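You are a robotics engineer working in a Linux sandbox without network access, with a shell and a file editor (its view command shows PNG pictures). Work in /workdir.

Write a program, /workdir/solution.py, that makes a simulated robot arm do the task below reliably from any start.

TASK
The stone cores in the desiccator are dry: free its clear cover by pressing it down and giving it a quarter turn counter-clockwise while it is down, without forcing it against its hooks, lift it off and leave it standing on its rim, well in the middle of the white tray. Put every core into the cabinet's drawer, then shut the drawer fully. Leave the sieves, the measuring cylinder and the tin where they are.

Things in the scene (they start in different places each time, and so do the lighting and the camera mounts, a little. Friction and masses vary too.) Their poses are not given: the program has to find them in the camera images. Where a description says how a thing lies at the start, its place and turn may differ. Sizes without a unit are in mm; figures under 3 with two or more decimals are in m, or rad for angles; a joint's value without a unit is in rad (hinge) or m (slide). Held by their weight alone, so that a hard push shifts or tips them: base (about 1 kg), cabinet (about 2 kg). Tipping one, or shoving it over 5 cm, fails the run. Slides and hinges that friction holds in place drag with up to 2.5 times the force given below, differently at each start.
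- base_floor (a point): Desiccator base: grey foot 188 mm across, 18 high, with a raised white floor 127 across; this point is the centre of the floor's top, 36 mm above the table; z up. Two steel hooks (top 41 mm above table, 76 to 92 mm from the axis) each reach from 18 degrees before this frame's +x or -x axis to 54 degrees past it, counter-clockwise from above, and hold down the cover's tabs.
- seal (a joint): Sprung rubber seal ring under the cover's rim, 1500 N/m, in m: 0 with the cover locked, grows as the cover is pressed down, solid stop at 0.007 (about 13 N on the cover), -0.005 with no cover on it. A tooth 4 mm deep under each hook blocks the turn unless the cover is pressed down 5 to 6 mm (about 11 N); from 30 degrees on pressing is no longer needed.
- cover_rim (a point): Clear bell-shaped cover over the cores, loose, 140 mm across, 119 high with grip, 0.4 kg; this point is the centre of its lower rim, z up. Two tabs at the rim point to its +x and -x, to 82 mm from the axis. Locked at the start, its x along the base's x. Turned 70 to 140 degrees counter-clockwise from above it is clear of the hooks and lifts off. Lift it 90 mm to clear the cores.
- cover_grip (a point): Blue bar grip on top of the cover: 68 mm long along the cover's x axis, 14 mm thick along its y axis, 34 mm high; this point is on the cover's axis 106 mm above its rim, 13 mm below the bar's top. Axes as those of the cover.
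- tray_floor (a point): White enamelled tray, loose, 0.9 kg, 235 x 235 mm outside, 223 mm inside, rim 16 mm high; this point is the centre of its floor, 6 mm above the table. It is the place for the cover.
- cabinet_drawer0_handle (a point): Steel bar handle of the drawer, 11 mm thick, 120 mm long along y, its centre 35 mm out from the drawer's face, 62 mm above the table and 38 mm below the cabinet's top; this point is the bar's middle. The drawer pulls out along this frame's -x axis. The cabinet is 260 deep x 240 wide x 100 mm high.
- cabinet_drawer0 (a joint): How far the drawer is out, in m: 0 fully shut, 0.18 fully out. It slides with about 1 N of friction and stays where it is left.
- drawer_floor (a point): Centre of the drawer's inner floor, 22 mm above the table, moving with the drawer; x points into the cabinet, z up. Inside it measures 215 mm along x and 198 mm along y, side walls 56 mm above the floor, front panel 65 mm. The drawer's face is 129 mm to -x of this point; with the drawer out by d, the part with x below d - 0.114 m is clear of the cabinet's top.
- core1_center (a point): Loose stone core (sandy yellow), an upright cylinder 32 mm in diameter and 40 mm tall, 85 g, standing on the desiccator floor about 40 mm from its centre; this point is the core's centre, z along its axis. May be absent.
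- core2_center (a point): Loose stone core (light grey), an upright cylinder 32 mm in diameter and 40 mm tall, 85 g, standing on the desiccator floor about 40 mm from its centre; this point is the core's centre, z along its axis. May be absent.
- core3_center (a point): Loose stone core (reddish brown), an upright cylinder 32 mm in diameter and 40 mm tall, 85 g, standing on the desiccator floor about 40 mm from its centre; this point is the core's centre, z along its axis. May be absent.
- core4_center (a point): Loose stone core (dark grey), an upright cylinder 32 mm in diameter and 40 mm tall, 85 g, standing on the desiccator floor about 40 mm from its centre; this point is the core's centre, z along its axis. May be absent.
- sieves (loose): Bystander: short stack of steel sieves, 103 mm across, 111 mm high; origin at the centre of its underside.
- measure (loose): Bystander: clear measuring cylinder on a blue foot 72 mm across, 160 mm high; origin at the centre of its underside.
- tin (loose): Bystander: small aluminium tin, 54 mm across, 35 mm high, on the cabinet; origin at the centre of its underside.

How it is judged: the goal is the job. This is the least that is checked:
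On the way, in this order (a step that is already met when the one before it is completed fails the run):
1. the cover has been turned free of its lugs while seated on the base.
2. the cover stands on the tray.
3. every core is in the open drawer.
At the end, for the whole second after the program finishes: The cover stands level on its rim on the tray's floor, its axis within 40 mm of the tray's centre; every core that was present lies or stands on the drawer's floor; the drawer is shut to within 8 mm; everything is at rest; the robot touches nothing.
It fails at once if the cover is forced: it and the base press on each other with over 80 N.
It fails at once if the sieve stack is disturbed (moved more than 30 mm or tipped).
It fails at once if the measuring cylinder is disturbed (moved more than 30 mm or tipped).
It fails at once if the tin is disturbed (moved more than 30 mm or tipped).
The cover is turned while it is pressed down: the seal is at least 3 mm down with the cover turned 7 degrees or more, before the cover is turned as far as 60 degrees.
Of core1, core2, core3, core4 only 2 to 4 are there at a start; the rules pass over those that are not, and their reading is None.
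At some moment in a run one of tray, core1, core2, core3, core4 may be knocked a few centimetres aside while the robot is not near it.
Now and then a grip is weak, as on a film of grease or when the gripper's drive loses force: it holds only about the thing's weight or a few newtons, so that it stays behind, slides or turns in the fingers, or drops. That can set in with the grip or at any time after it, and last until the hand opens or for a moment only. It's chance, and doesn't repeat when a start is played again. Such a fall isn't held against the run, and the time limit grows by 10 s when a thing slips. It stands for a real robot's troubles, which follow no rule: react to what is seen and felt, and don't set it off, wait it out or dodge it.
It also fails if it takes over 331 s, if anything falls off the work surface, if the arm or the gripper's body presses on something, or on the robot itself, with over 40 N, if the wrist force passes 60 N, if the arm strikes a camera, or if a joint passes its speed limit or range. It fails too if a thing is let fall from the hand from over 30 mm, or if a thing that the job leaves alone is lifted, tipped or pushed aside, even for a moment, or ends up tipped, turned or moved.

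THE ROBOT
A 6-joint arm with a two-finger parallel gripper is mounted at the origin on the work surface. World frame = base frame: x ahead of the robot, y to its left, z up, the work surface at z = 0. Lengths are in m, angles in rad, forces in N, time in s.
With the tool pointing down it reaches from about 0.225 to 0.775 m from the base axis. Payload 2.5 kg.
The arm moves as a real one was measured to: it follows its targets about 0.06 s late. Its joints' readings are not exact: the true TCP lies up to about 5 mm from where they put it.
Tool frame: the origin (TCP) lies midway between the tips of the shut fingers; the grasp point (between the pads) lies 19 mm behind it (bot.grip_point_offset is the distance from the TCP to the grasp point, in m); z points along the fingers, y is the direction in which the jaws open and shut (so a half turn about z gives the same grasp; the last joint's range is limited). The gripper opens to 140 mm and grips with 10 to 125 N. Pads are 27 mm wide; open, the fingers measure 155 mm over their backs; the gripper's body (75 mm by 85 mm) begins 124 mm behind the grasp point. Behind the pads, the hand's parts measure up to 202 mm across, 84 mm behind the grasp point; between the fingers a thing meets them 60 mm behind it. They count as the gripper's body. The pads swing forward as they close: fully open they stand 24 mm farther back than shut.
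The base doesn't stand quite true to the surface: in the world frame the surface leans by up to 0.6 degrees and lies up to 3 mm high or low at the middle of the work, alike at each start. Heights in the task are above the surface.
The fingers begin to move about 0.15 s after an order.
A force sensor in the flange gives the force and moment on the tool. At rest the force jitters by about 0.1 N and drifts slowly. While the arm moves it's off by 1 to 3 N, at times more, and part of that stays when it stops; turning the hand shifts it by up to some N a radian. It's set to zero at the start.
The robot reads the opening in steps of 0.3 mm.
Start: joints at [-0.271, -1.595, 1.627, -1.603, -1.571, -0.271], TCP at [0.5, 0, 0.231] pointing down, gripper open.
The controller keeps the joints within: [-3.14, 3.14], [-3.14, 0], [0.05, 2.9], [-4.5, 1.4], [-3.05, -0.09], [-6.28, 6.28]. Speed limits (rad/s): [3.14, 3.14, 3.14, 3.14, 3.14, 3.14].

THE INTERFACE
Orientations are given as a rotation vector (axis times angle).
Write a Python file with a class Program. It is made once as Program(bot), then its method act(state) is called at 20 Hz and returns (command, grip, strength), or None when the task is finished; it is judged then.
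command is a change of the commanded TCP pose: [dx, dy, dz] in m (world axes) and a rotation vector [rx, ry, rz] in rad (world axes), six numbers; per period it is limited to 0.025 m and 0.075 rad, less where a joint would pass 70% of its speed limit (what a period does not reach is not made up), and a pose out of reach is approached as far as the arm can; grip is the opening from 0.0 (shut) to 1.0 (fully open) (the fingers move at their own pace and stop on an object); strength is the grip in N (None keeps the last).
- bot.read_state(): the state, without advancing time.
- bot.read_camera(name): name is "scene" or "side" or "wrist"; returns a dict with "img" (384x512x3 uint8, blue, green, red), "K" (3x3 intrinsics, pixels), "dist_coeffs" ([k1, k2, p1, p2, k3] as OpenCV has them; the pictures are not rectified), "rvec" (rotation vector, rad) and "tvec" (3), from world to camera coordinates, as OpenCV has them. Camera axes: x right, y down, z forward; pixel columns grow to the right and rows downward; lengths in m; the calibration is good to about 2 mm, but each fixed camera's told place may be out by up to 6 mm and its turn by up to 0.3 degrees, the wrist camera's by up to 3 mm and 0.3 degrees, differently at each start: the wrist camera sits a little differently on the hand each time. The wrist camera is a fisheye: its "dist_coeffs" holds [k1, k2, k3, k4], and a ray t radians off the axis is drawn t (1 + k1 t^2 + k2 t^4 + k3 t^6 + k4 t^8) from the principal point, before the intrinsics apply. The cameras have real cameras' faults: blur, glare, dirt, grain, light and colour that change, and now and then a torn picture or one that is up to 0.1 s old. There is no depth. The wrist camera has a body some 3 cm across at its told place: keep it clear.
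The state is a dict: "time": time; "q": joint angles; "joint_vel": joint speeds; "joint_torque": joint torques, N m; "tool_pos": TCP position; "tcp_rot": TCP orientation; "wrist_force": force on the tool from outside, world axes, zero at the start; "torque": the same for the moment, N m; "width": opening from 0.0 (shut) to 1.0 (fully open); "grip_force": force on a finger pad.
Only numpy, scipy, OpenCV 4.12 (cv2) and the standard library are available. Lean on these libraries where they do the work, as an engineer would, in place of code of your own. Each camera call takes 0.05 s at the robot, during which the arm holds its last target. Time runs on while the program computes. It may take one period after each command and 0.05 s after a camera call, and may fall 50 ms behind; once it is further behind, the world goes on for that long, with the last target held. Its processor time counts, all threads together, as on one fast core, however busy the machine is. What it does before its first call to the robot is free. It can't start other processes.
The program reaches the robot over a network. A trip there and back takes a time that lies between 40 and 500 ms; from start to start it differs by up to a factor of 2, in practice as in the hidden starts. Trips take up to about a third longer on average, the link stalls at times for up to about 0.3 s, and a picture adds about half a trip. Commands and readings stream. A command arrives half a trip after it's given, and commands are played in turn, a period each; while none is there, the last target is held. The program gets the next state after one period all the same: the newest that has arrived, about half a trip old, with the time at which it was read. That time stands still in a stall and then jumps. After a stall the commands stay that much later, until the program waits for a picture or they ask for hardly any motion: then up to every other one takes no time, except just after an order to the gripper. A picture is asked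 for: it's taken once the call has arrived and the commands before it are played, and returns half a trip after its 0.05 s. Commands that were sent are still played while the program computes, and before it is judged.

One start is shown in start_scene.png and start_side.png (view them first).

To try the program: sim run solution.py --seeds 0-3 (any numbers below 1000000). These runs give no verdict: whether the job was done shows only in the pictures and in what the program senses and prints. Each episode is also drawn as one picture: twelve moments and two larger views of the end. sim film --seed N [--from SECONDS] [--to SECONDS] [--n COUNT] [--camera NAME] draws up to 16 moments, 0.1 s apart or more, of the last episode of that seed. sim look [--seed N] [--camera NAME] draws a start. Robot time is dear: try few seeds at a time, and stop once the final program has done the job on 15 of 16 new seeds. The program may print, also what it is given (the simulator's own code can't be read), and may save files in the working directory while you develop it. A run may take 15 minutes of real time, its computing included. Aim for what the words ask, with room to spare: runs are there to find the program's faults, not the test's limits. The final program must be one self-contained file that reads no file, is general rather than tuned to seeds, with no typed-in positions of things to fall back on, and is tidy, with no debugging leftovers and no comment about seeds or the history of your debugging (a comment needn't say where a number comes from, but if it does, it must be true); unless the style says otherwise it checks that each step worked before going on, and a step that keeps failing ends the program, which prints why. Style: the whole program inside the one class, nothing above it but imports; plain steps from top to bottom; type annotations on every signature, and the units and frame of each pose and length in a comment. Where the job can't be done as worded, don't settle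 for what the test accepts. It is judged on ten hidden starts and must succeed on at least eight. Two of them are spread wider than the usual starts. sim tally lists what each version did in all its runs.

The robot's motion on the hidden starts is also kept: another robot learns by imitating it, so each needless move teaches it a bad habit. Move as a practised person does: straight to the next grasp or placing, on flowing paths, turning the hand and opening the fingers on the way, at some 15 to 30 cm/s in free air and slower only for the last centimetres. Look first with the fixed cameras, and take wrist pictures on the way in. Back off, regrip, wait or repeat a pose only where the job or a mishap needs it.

```bash
cd /workdir; ls -la; sim --help; nproc; python3 -c "import cv2,scipy,numpy;print(cv2.__version__,scipy.__version__,numpy.__version__)"
```

View /workdir/start_scene.png

View /workdir/start_side.png

```text
total 380
drwxr-xr-x  3 agent agent   4096 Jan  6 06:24 .
drwxr-xr-x 23 root  root    4096 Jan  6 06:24 ..
drwxr-xr-x  2 agent agent   4096 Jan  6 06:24 pics
-rw-r--r--  1 agent agent 187024 Jan  1  1970 start_scene.png
-rw-r--r--  1 agent agent 187936 Jan  1  1970 start_side.png
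usage: sim [-h] {run,look,film,tally} ...

positional arguments:
  {run,look,film,tally}

options:
  -h, --help            show this help message and exit
4
4.12.0 1.16.1 2.3.5
```

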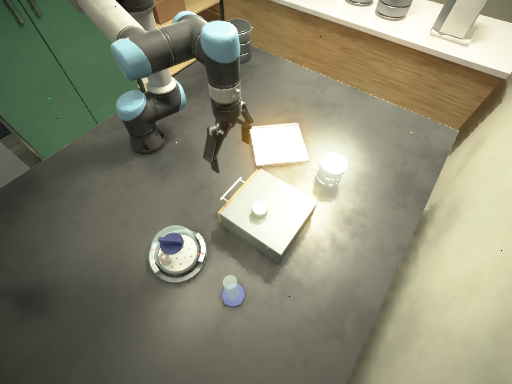

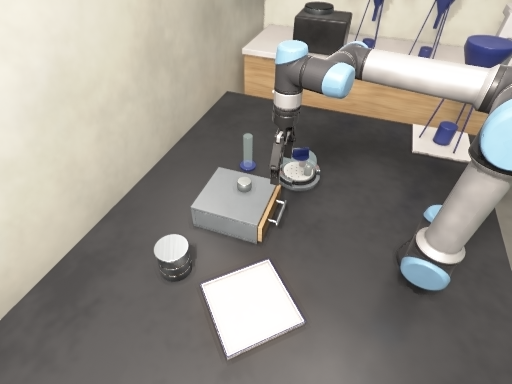

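```bash
cd /workdir; for c in run look film tally; do sim $c --help; done; ls pics; sim look --seed 1; sim look --seed 2 --camera wrist; ls pics
```

```text
usage: sim run [-h] [--seeds SEEDS] [--film] program

positional arguments:
  program

options:
  -h, --help     show this help message and exit
  --seeds SEEDS
  --film
usage: sim look [-h] [--seed SEED] [--camera CAMERA]

options:
  -h, --help       show this help message and exit
  --seed SEED
  --camera CAMERA
usage: sim film [-h] [--seed SEED] [--from START] [--to STOP] [--n N]
                [--camera CAMERA]

options:
  -h, --help       show this help message and exit
  --seed SEED
  --from START
  --to STOP
  --n N
  --camera CAMERA
usage: sim tally [-h] [program]

positional arguments:
  program

options:
  -h, --help  show this help message and exit
picture: /workdir/pics/look_1.png
picture: /workdir/pics/look_2.png
look_1.png
look_2.png
```

View /workdir/pics/look_1.png

View /workdir/pics/look_2.png

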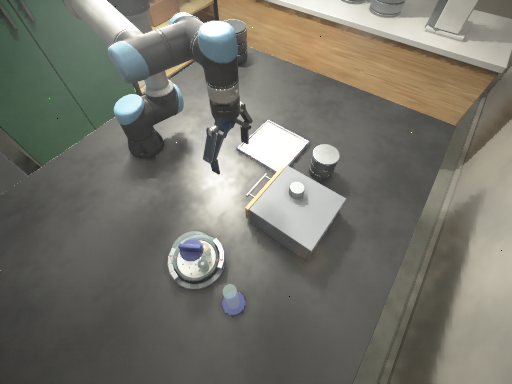

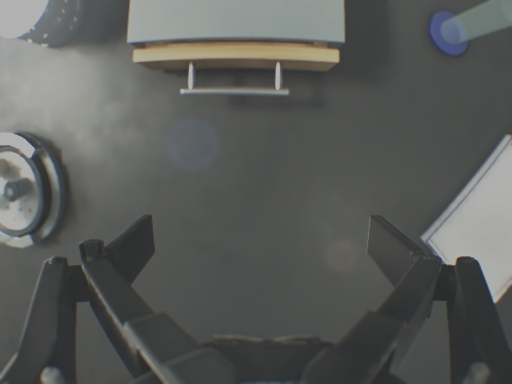

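```bash
cd /workdir; mkdir -p data; cat > cap.py <<'E'
import pickle, os, time, numpy as np
class Program:
    def __init__(self, bot):
        self.bot=bot
    def act(self, s):
        d={'state':s}
        for n in ('scene','side','wrist'):
            d[n]=[self.bot.read_camera(n) for _ in range(2)]
            print(n,self.bot.read_state()['time'])
        name='data/start_%d.pkl'%time.time_ns()
        pickle.dump(d,open(name,'wb'))
        print(name)
        print(s, self.bot.grip_point_offset, [a for a in dir(self.bot) if a[0]!='_'])
        for n in ('scene','side','wrist'):
            print({k:v for k,v in d[n][0].items() if k!='img'})
        return None
E
time sim run cap.py --seeds 0-1; ls data pics
```

```text
seed 0: ran (2.67 s)
  peaks (forces smoothed over 0.04 s; joint_speed as a share of its limit): {'wrist_N': 0.02, 'joint_speed': 0.0}
  printed:
    scene 0.3917
    side 0.85
    wrist 1.3083
    data/start_1799216718833208475.pkl
    {'time': 0.0, 'q': array([-0.271308, -1.5945  ,  1.627212, -1.6035  , -1.5708  , -0.27132 ]), 'joint_vel': array([ 0.00172435, -0.00115354, -0.00421956, -0.0009618 , -0.00402668,
            0.00019477]), 'joint_torque': array([-1.42529697e-01, -2.24950716e+01, -2.36973496e+01, -2.68511222e+00,
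           -6.02608012e-03,  1.90346269e-02]), 'tool_pos': array([5.00004331e-01, 1.72920814e-06, 2.31192960e-01]), 'tcp_rot': array([ 3.14159135e+00,  1.88495721e-05, -1.41475399e-05]), 'wrist_force': array([0., 0., 0.]), 'torque': array([-5.66847797e-05, -7.97572960e-04,  4.82460178e-04]), 'grip_force': 0.0, 'width': 1.0001} 0.0188 ['MotionError', 'grip_point_offset', 'read_camera', 'read_state']
    {'K': array([[264.21333333,   0.        , 255.5       ],
           [  0.        , 264.21333333, 191.5       ],
           [  0.        ,   0.        ,   1.        ]]), 'dist_coeffs': array([-0.0033,  0.0014,  0.    ,  0.    ,  0.    ]), 'rvec': array([ 2.48323617,  0.81784997, -0.22306196]), 'tvec': array([-0.47810775, -0.23323258,  1.21153587])}
    {'K': array([[319.6 ,   0.  , 256.78],
           [  0.  , 319.6 , 198.7 ],
           [  0.  ,   0.  ,   1.  ]]), 'dist_coeffs': array([0.0338, 0.    , 0.    , 0.    , 0.    ]), 'rvec': array([ 0.48023196, -2.74072894,  1.1737114 ]), 'tvec': array([0.55998549, 0.20953651, 1.07733523])}
    {'K': array([[335.44,   0.  , 255.5 ],
           [  0.  , 335.2 , 191.5 ],
           [  0.  ,   0.  ,   1.  ]]), 'dist_coeffs': array([-0.012,  0.   ,  0.   ,  0.   ]), 'rvec': array([-2.11214678,  2.11315713,  0.21884064]), 'tvec': array([0.00307807, 0.46304682, 0.56186769])}
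seed 1: ran (2.99 s)
  peaks (forces smoothed over 0.04 s; joint_speed as a share of its limit): {'wrist_N': 0.02, 'joint_speed': 0.0}
  printed:
    scene 0.4917
    side 1.05
    wrist 1.6167
    data/start_1799216718304914448.pkl
    {'time': 0.0, 'q': array([-0.271296, -1.5945  ,  1.6272  , -1.6035  , -1.5708  , -0.271296]), 'joint_vel': array([-0.00084216,  0.00065567, -0.00367216,  0.00042838,  0.00311513,
            0.00343312]), 'joint_torque': array([ -0.13221693, -22.5574329 , -23.67381229,  -2.67804974,
             0.0465255 ,   0.04429809]), 'tool_pos': array([5.00008455e-01, 6.58224662e-06, 2.31198861e-01]), 'tcp_rot': array([ 3.14158813e+00, -1.05986034e-11,  4.01260754e-06]), 'wrist_force': array([0., 0., 0.]), 'torque': array([0.00924432, 0.00616253, 0.00348336]), 'grip_force': 0.0, 'width': 1.0001} 0.0188 ['MotionError', 'grip_point_offset', 'read_camera', 'read_state']
    {'K': array([[264.21333333,   0.        , 255.5       ],
           [  0.        , 264.21333333, 191.5       ],
           [  0.        ,   0.        ,   1.        ]]), 'dist_coeffs': array([-0.0033,  0.0014,  0.    ,  0.    ,  0.    ]), 'rvec': array([ 2.44996099,  0.77634946, -0.22211859]), 'tvec': array([-0.49290174, -0.20997196,  1.18999758])}
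    {'K': array([[319.6 ,   0.  , 256.78],
           [  0.  , 319.6 , 198.7 ],
           [  0.  ,   0.  ,   1.  ]]), 'dist_coeffs': array([0.0338, 0.    , 0.    , 0.    , 0.    ]), 'rvec': array([ 0.41593633, -2.7442382 ,  1.1557454 ]), 'tvec': array([0.56931741, 0.17755604, 1.10039453])}
    {'K': array([[335.44,   0.  , 255.5 ],
           [  0.  , 335.2 , 191.5 ],
           [  0.  ,   0.  ,   1.  ]]), 'dist_coeffs': array([-0.012,  0.   ,  0.   ,  0.   ]), 'rvec': array([-2.11214675,  2.11315718,  0.21884078]), 'tvec': array([0.0030783 , 0.46304673, 0.56186794])}
2 run
data:
start_1799216718304914448.pkl
start_1799216718833208475.pkl

pics:
look_1.png
look_2.png

real	0m6.213s
user	0m0.034s
sys	0m0.001s
```

```bash
cd /workdir; rm data/*; cat > cap.py <<'E'
import pickle, os, time, numpy as np
class Program:
    def __init__(self, bot):
        self.bot=bot
    def act(self, s):
        d={'state':s}
        for n in ('scene','side','wrist'):
            d[n]=self.bot.read_camera(n)
        name='data/tmp_%d.pkl'%time.time_ns()
        pickle.dump(d,open(name,'wb'))
        print(name, self.bot.read_state()['time'])
        return None
E
sim run cap.py --seeds 0-29 > cap.log; python3 - <<'E'
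import re,os
t=open('/workdir/cap.log').read()
for s,n,tt in re.findall(r'seed (\d+):.*?(data/tmp_\d+.pkl) (\S+)',t,re.S):
    os.rename(n,'data/start_%s.pkl'%s); print(s,tt,end='; ')
import pickle,cv2,numpy as np
for cam in ('scene','side','wrist'):
  for b in range(2):
    ims=[pickle.load(open('data/start_%d.pkl'%i,'rb'))[cam]['img'] for i in range(b*12,b*12+12)]
    cv2.imwrite('pics/m_%s%d.png'%(cam,b),np.vstack([np.hstack(ims[r*4:r*4+4]) for r in range(3)]))
E
```

View /workdir/pics/m_scene0.png

View /workdir/pics/m_side0.png

View /workdir/pics/m_wrist0.png

```text
0 0.6333; 1 0.7667; 2 0.55; 3 0.6583; 4 0.5833; 5 0.5917; 6 0.575; 7 0.7667; 8 0.5833; 9 0.7; 10 0.7167; 11 0.8667; 12 0.575; 13 0.6167; 14 0.6083; 15 0.5833; 16 0.8667; 17 0.6583; 18 0.625; 19 0.675; 20 0.6083; 21 0.6333; 22 0.6333; 23 0.625; 24 0.75; 25 0.8167; 26 0.6417; 27 0.6333; 28 0.825; 29 0.825;
```

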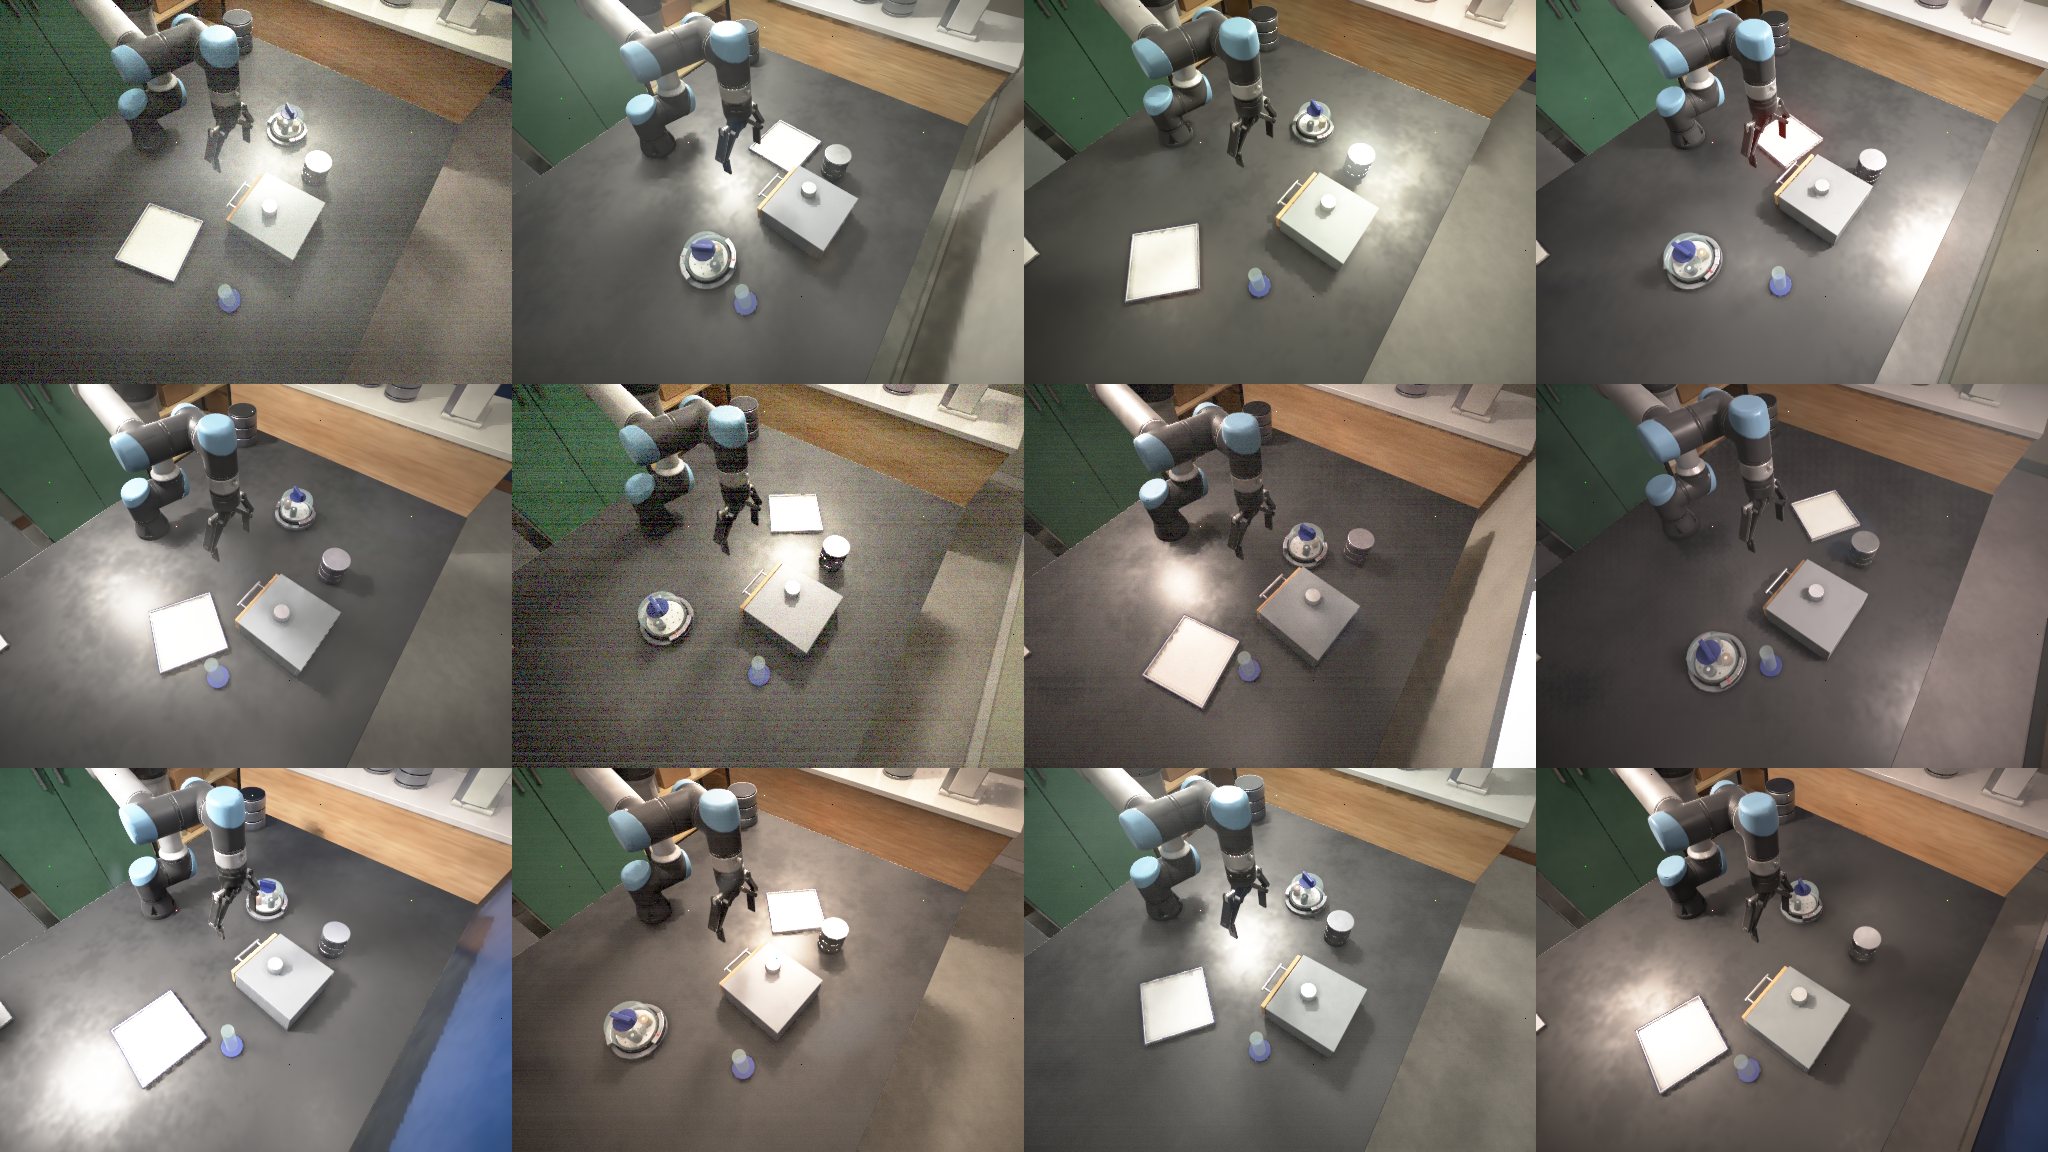

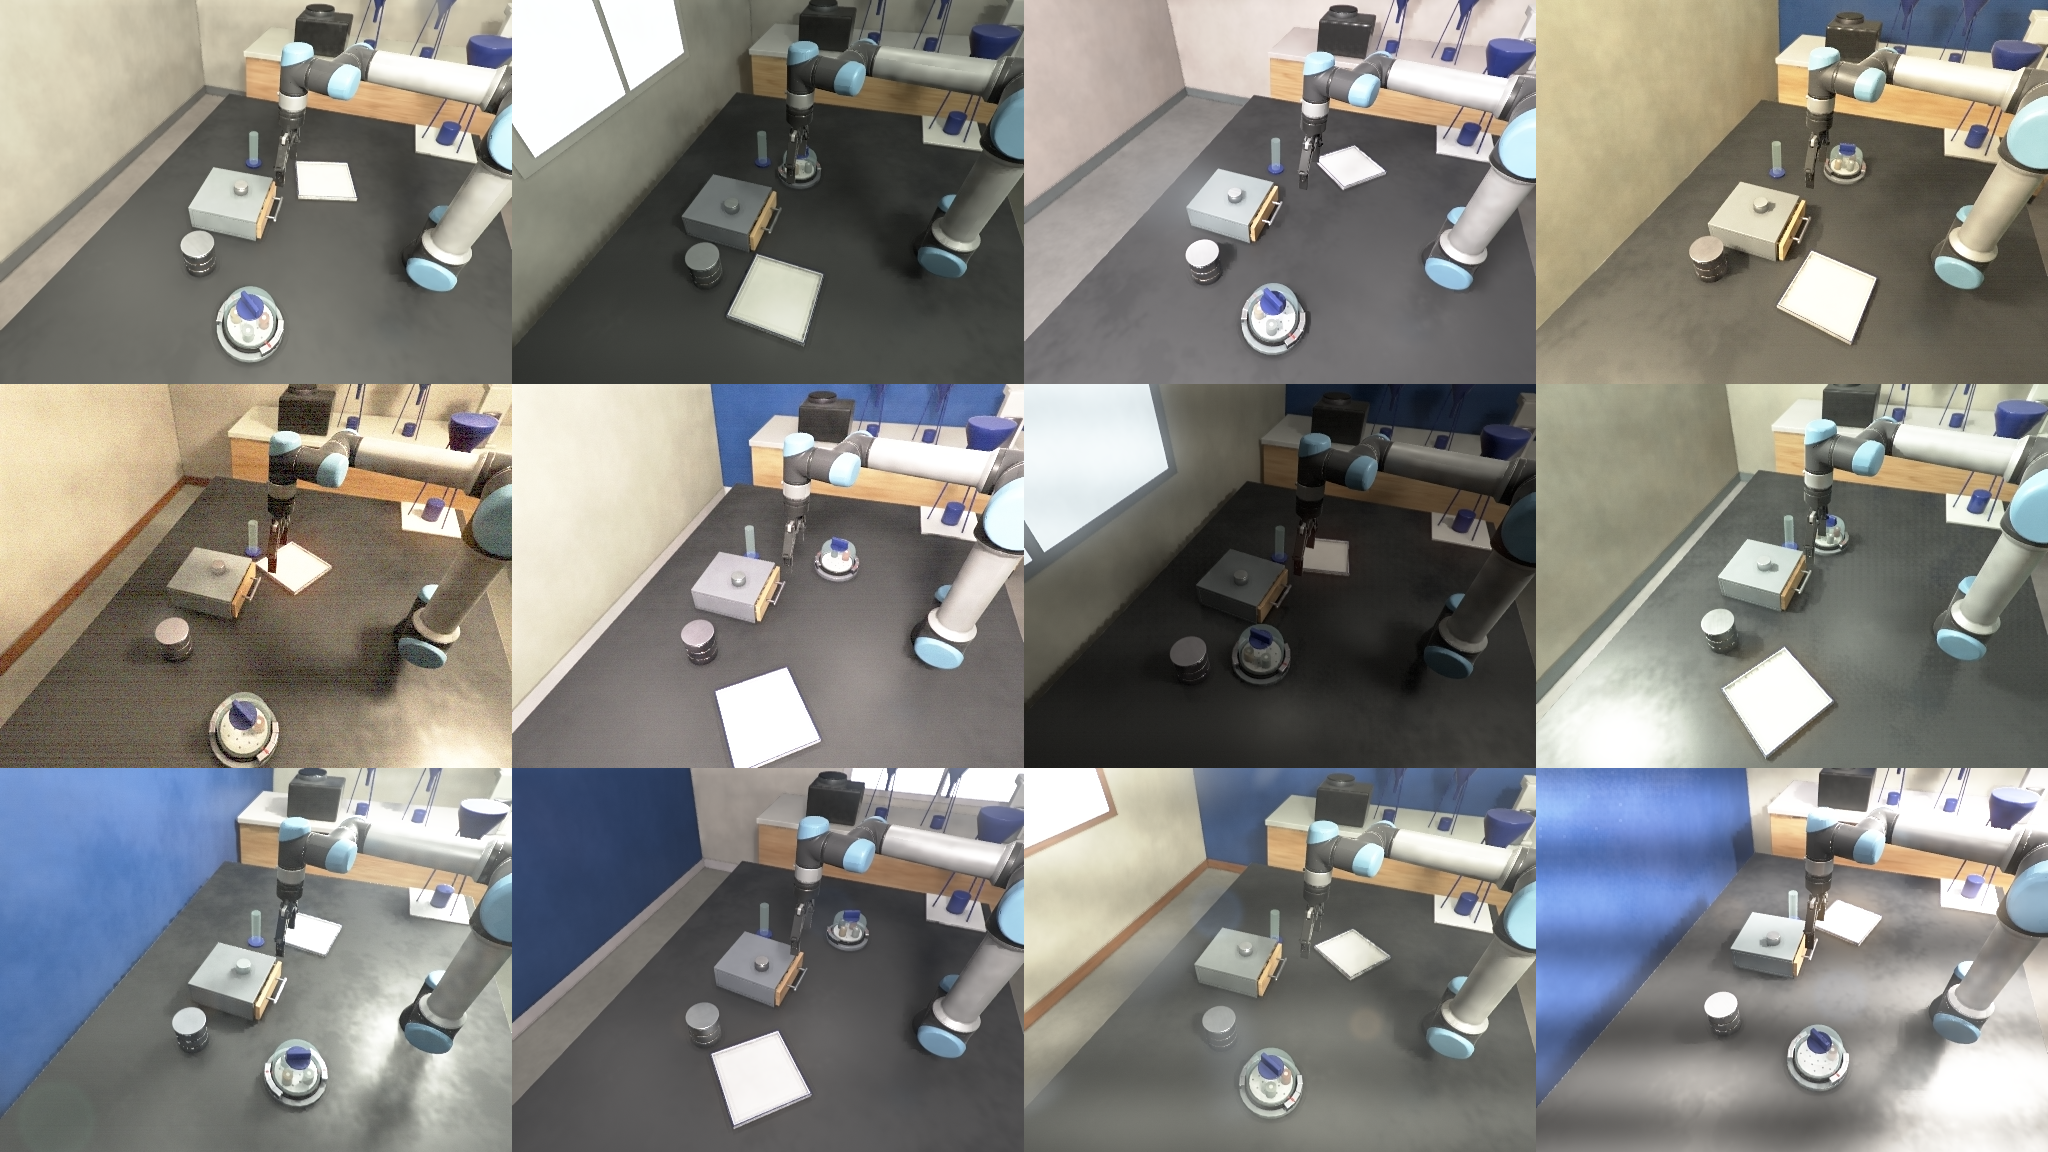

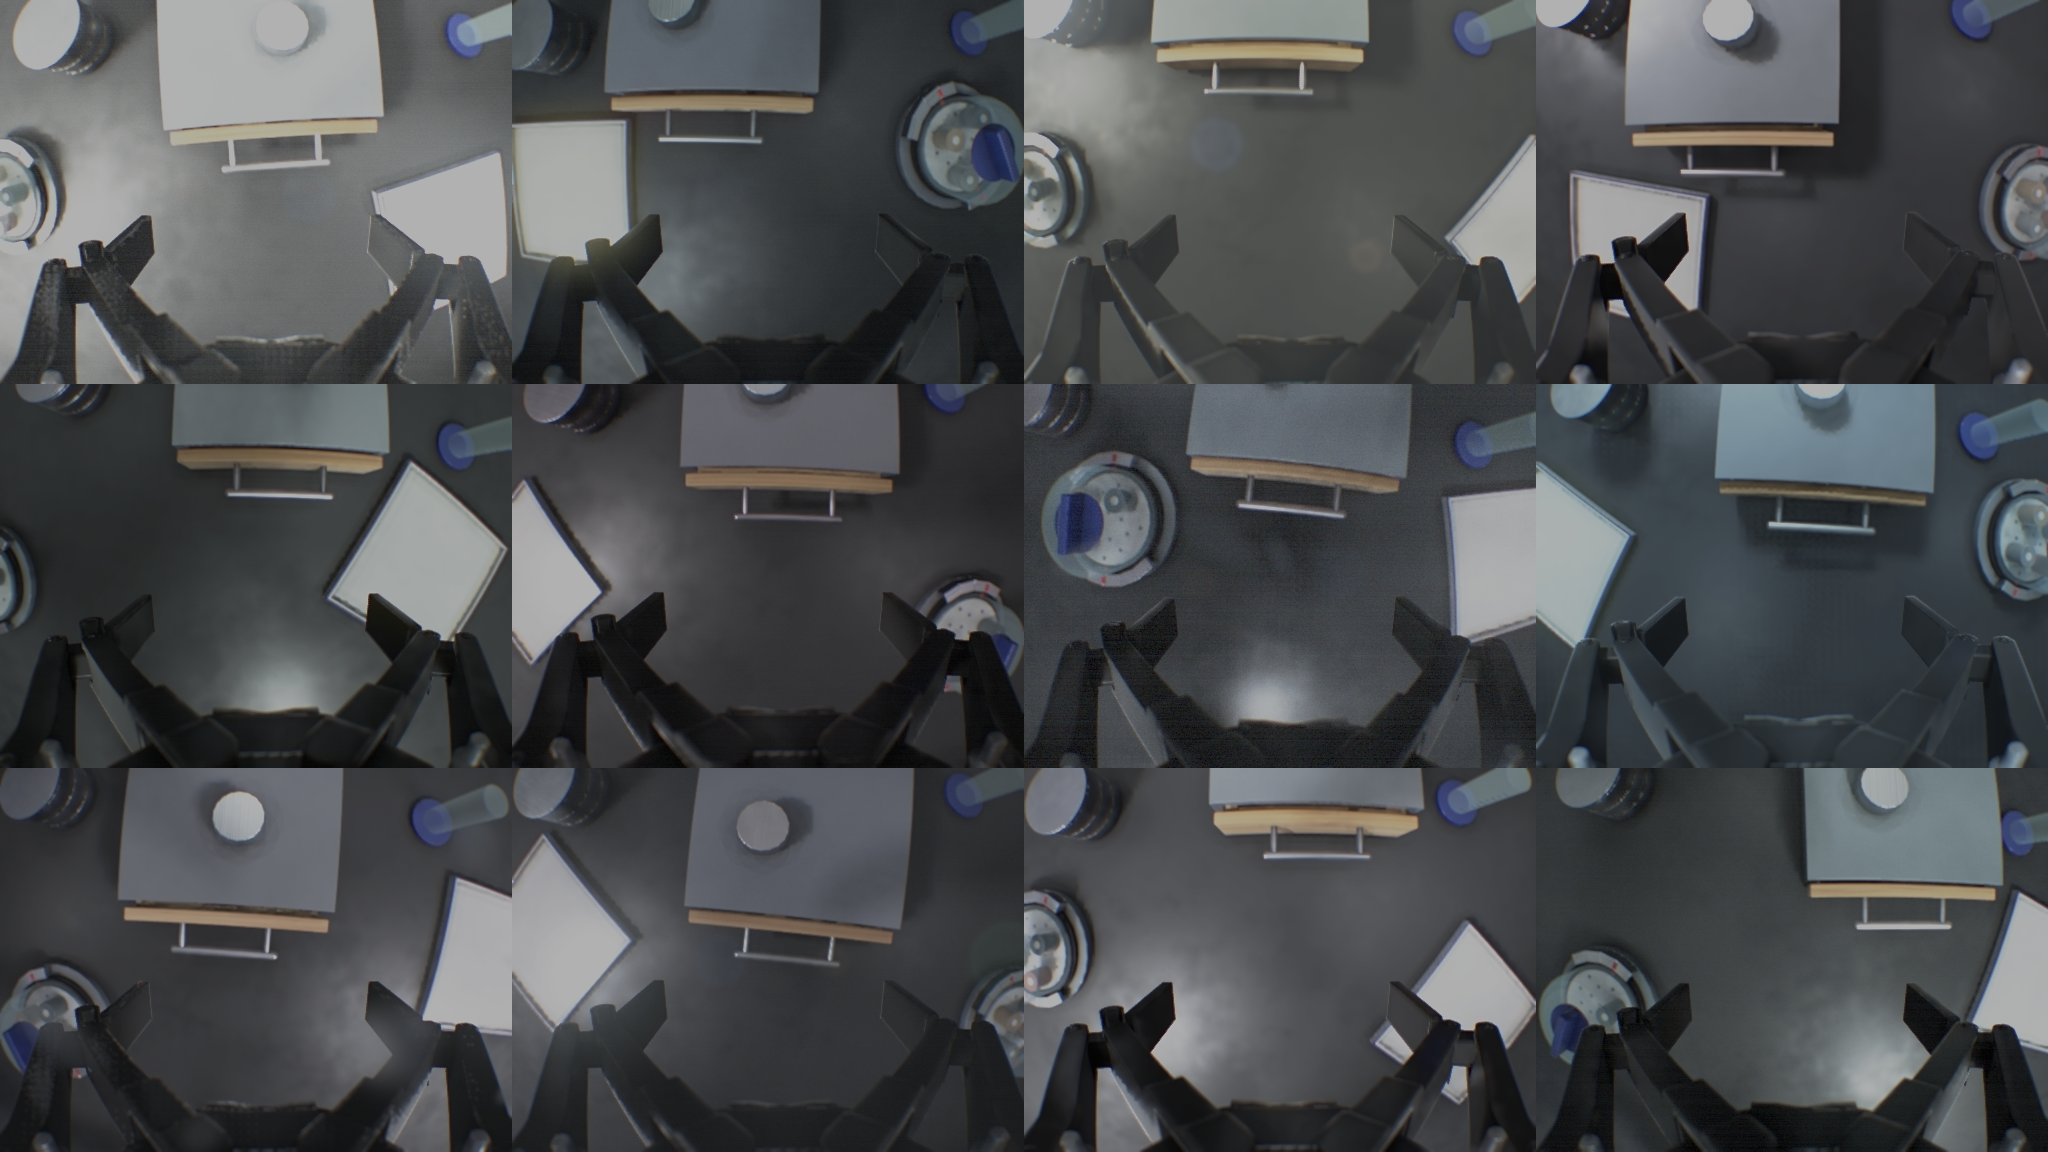

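```bash
cd /workdir; cat > util.py <<'E'
import pickle,cv2,numpy as np
from scipy.spatial.transform import Rotation as R
def load(i): return pickle.load(open('data/start_%d.pkl'%i,'rb'))
def proj(c,P):
    P=np.asarray(P,float); sh=P.shape[:-1]; P=P.reshape(-1,1,3)
    if len(c['dist_coeffs'])==4: uv=cv2.fisheye.projectPoints(P,c['rvec'],c['tvec'],c['K'],c['dist_coeffs'])[0]
    else: uv=cv2.projectPoints(P,c['rvec'],c['tvec'],c['K'],c['dist_coeffs'])[0]
    return uv.reshape(*sh,2)
def ortho(c,z,xr=(0.1,1.0),yr=(-.65,.65),res=.0025):
    xs=np.arange(xr[1],xr[0],-res); ys=np.arange(yr[1],yr[0],-res)
    X,Y=np.meshgrid(xs,ys,indexing='ij')
    uv=proj(c,np.stack([X,Y,X*0+z],-1)).astype(np.float32)
    return cv2.remap(c['img'],uv,None,cv2.INTER_CUBIC)
def campos(c):
    return -R.from_rotvec(c['rvec']).inv().apply(c['tvec'])
E
python3 - <<'E'
from util import *
d=load(0)
for n in ('scene','side','wrist'): print(n,campos(d[n]),R.from_rotvec(d[n]['rvec']).as_matrix().round(3))
ims=[ortho(load(i)['scene'],0.0) for i in range(12,28)]
cv2.imwrite('pics/o.png',np.vstack([np.hstack(ims[r*4:r*4+4]) for r in range(4)]))
ims=[cv2.resize(load(i)['wrist']['img'][a:a+170,b:b+170],None,fx=4,fy=4,interpolation=cv2.INTER_CUBIC) for i,a,b in [(1,60,342),(6,50,0),(8,0,150),(2,0,190),(11,170,0),(3,60,150)]]
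cv2.imwrite('pics/z.png',np.vstack([np.hstack(ims[:3]),np.hstack(ims[3:])]))
E
```

View /workdir/pics/o.png

View /workdir/pics/z.png

```text
scene [ 0.87263956 -0.38400007  0.91752262] [[ 0.805  0.593  0.004]
 [ 0.509 -0.687 -0.518]
 [-0.305  0.419 -0.855]]
side [0.32663407 0.78795729 0.88914228] [[-0.942 -0.335  0.013]
 [-0.24   0.649 -0.722]
 [ 0.233 -0.684 -0.692]]
wrist [0.56838584 0.00283359 0.45502385] [[-0.    -1.     0.   ]
 [-0.979  0.     0.205]
 [-0.205  0.    -0.979]]
```

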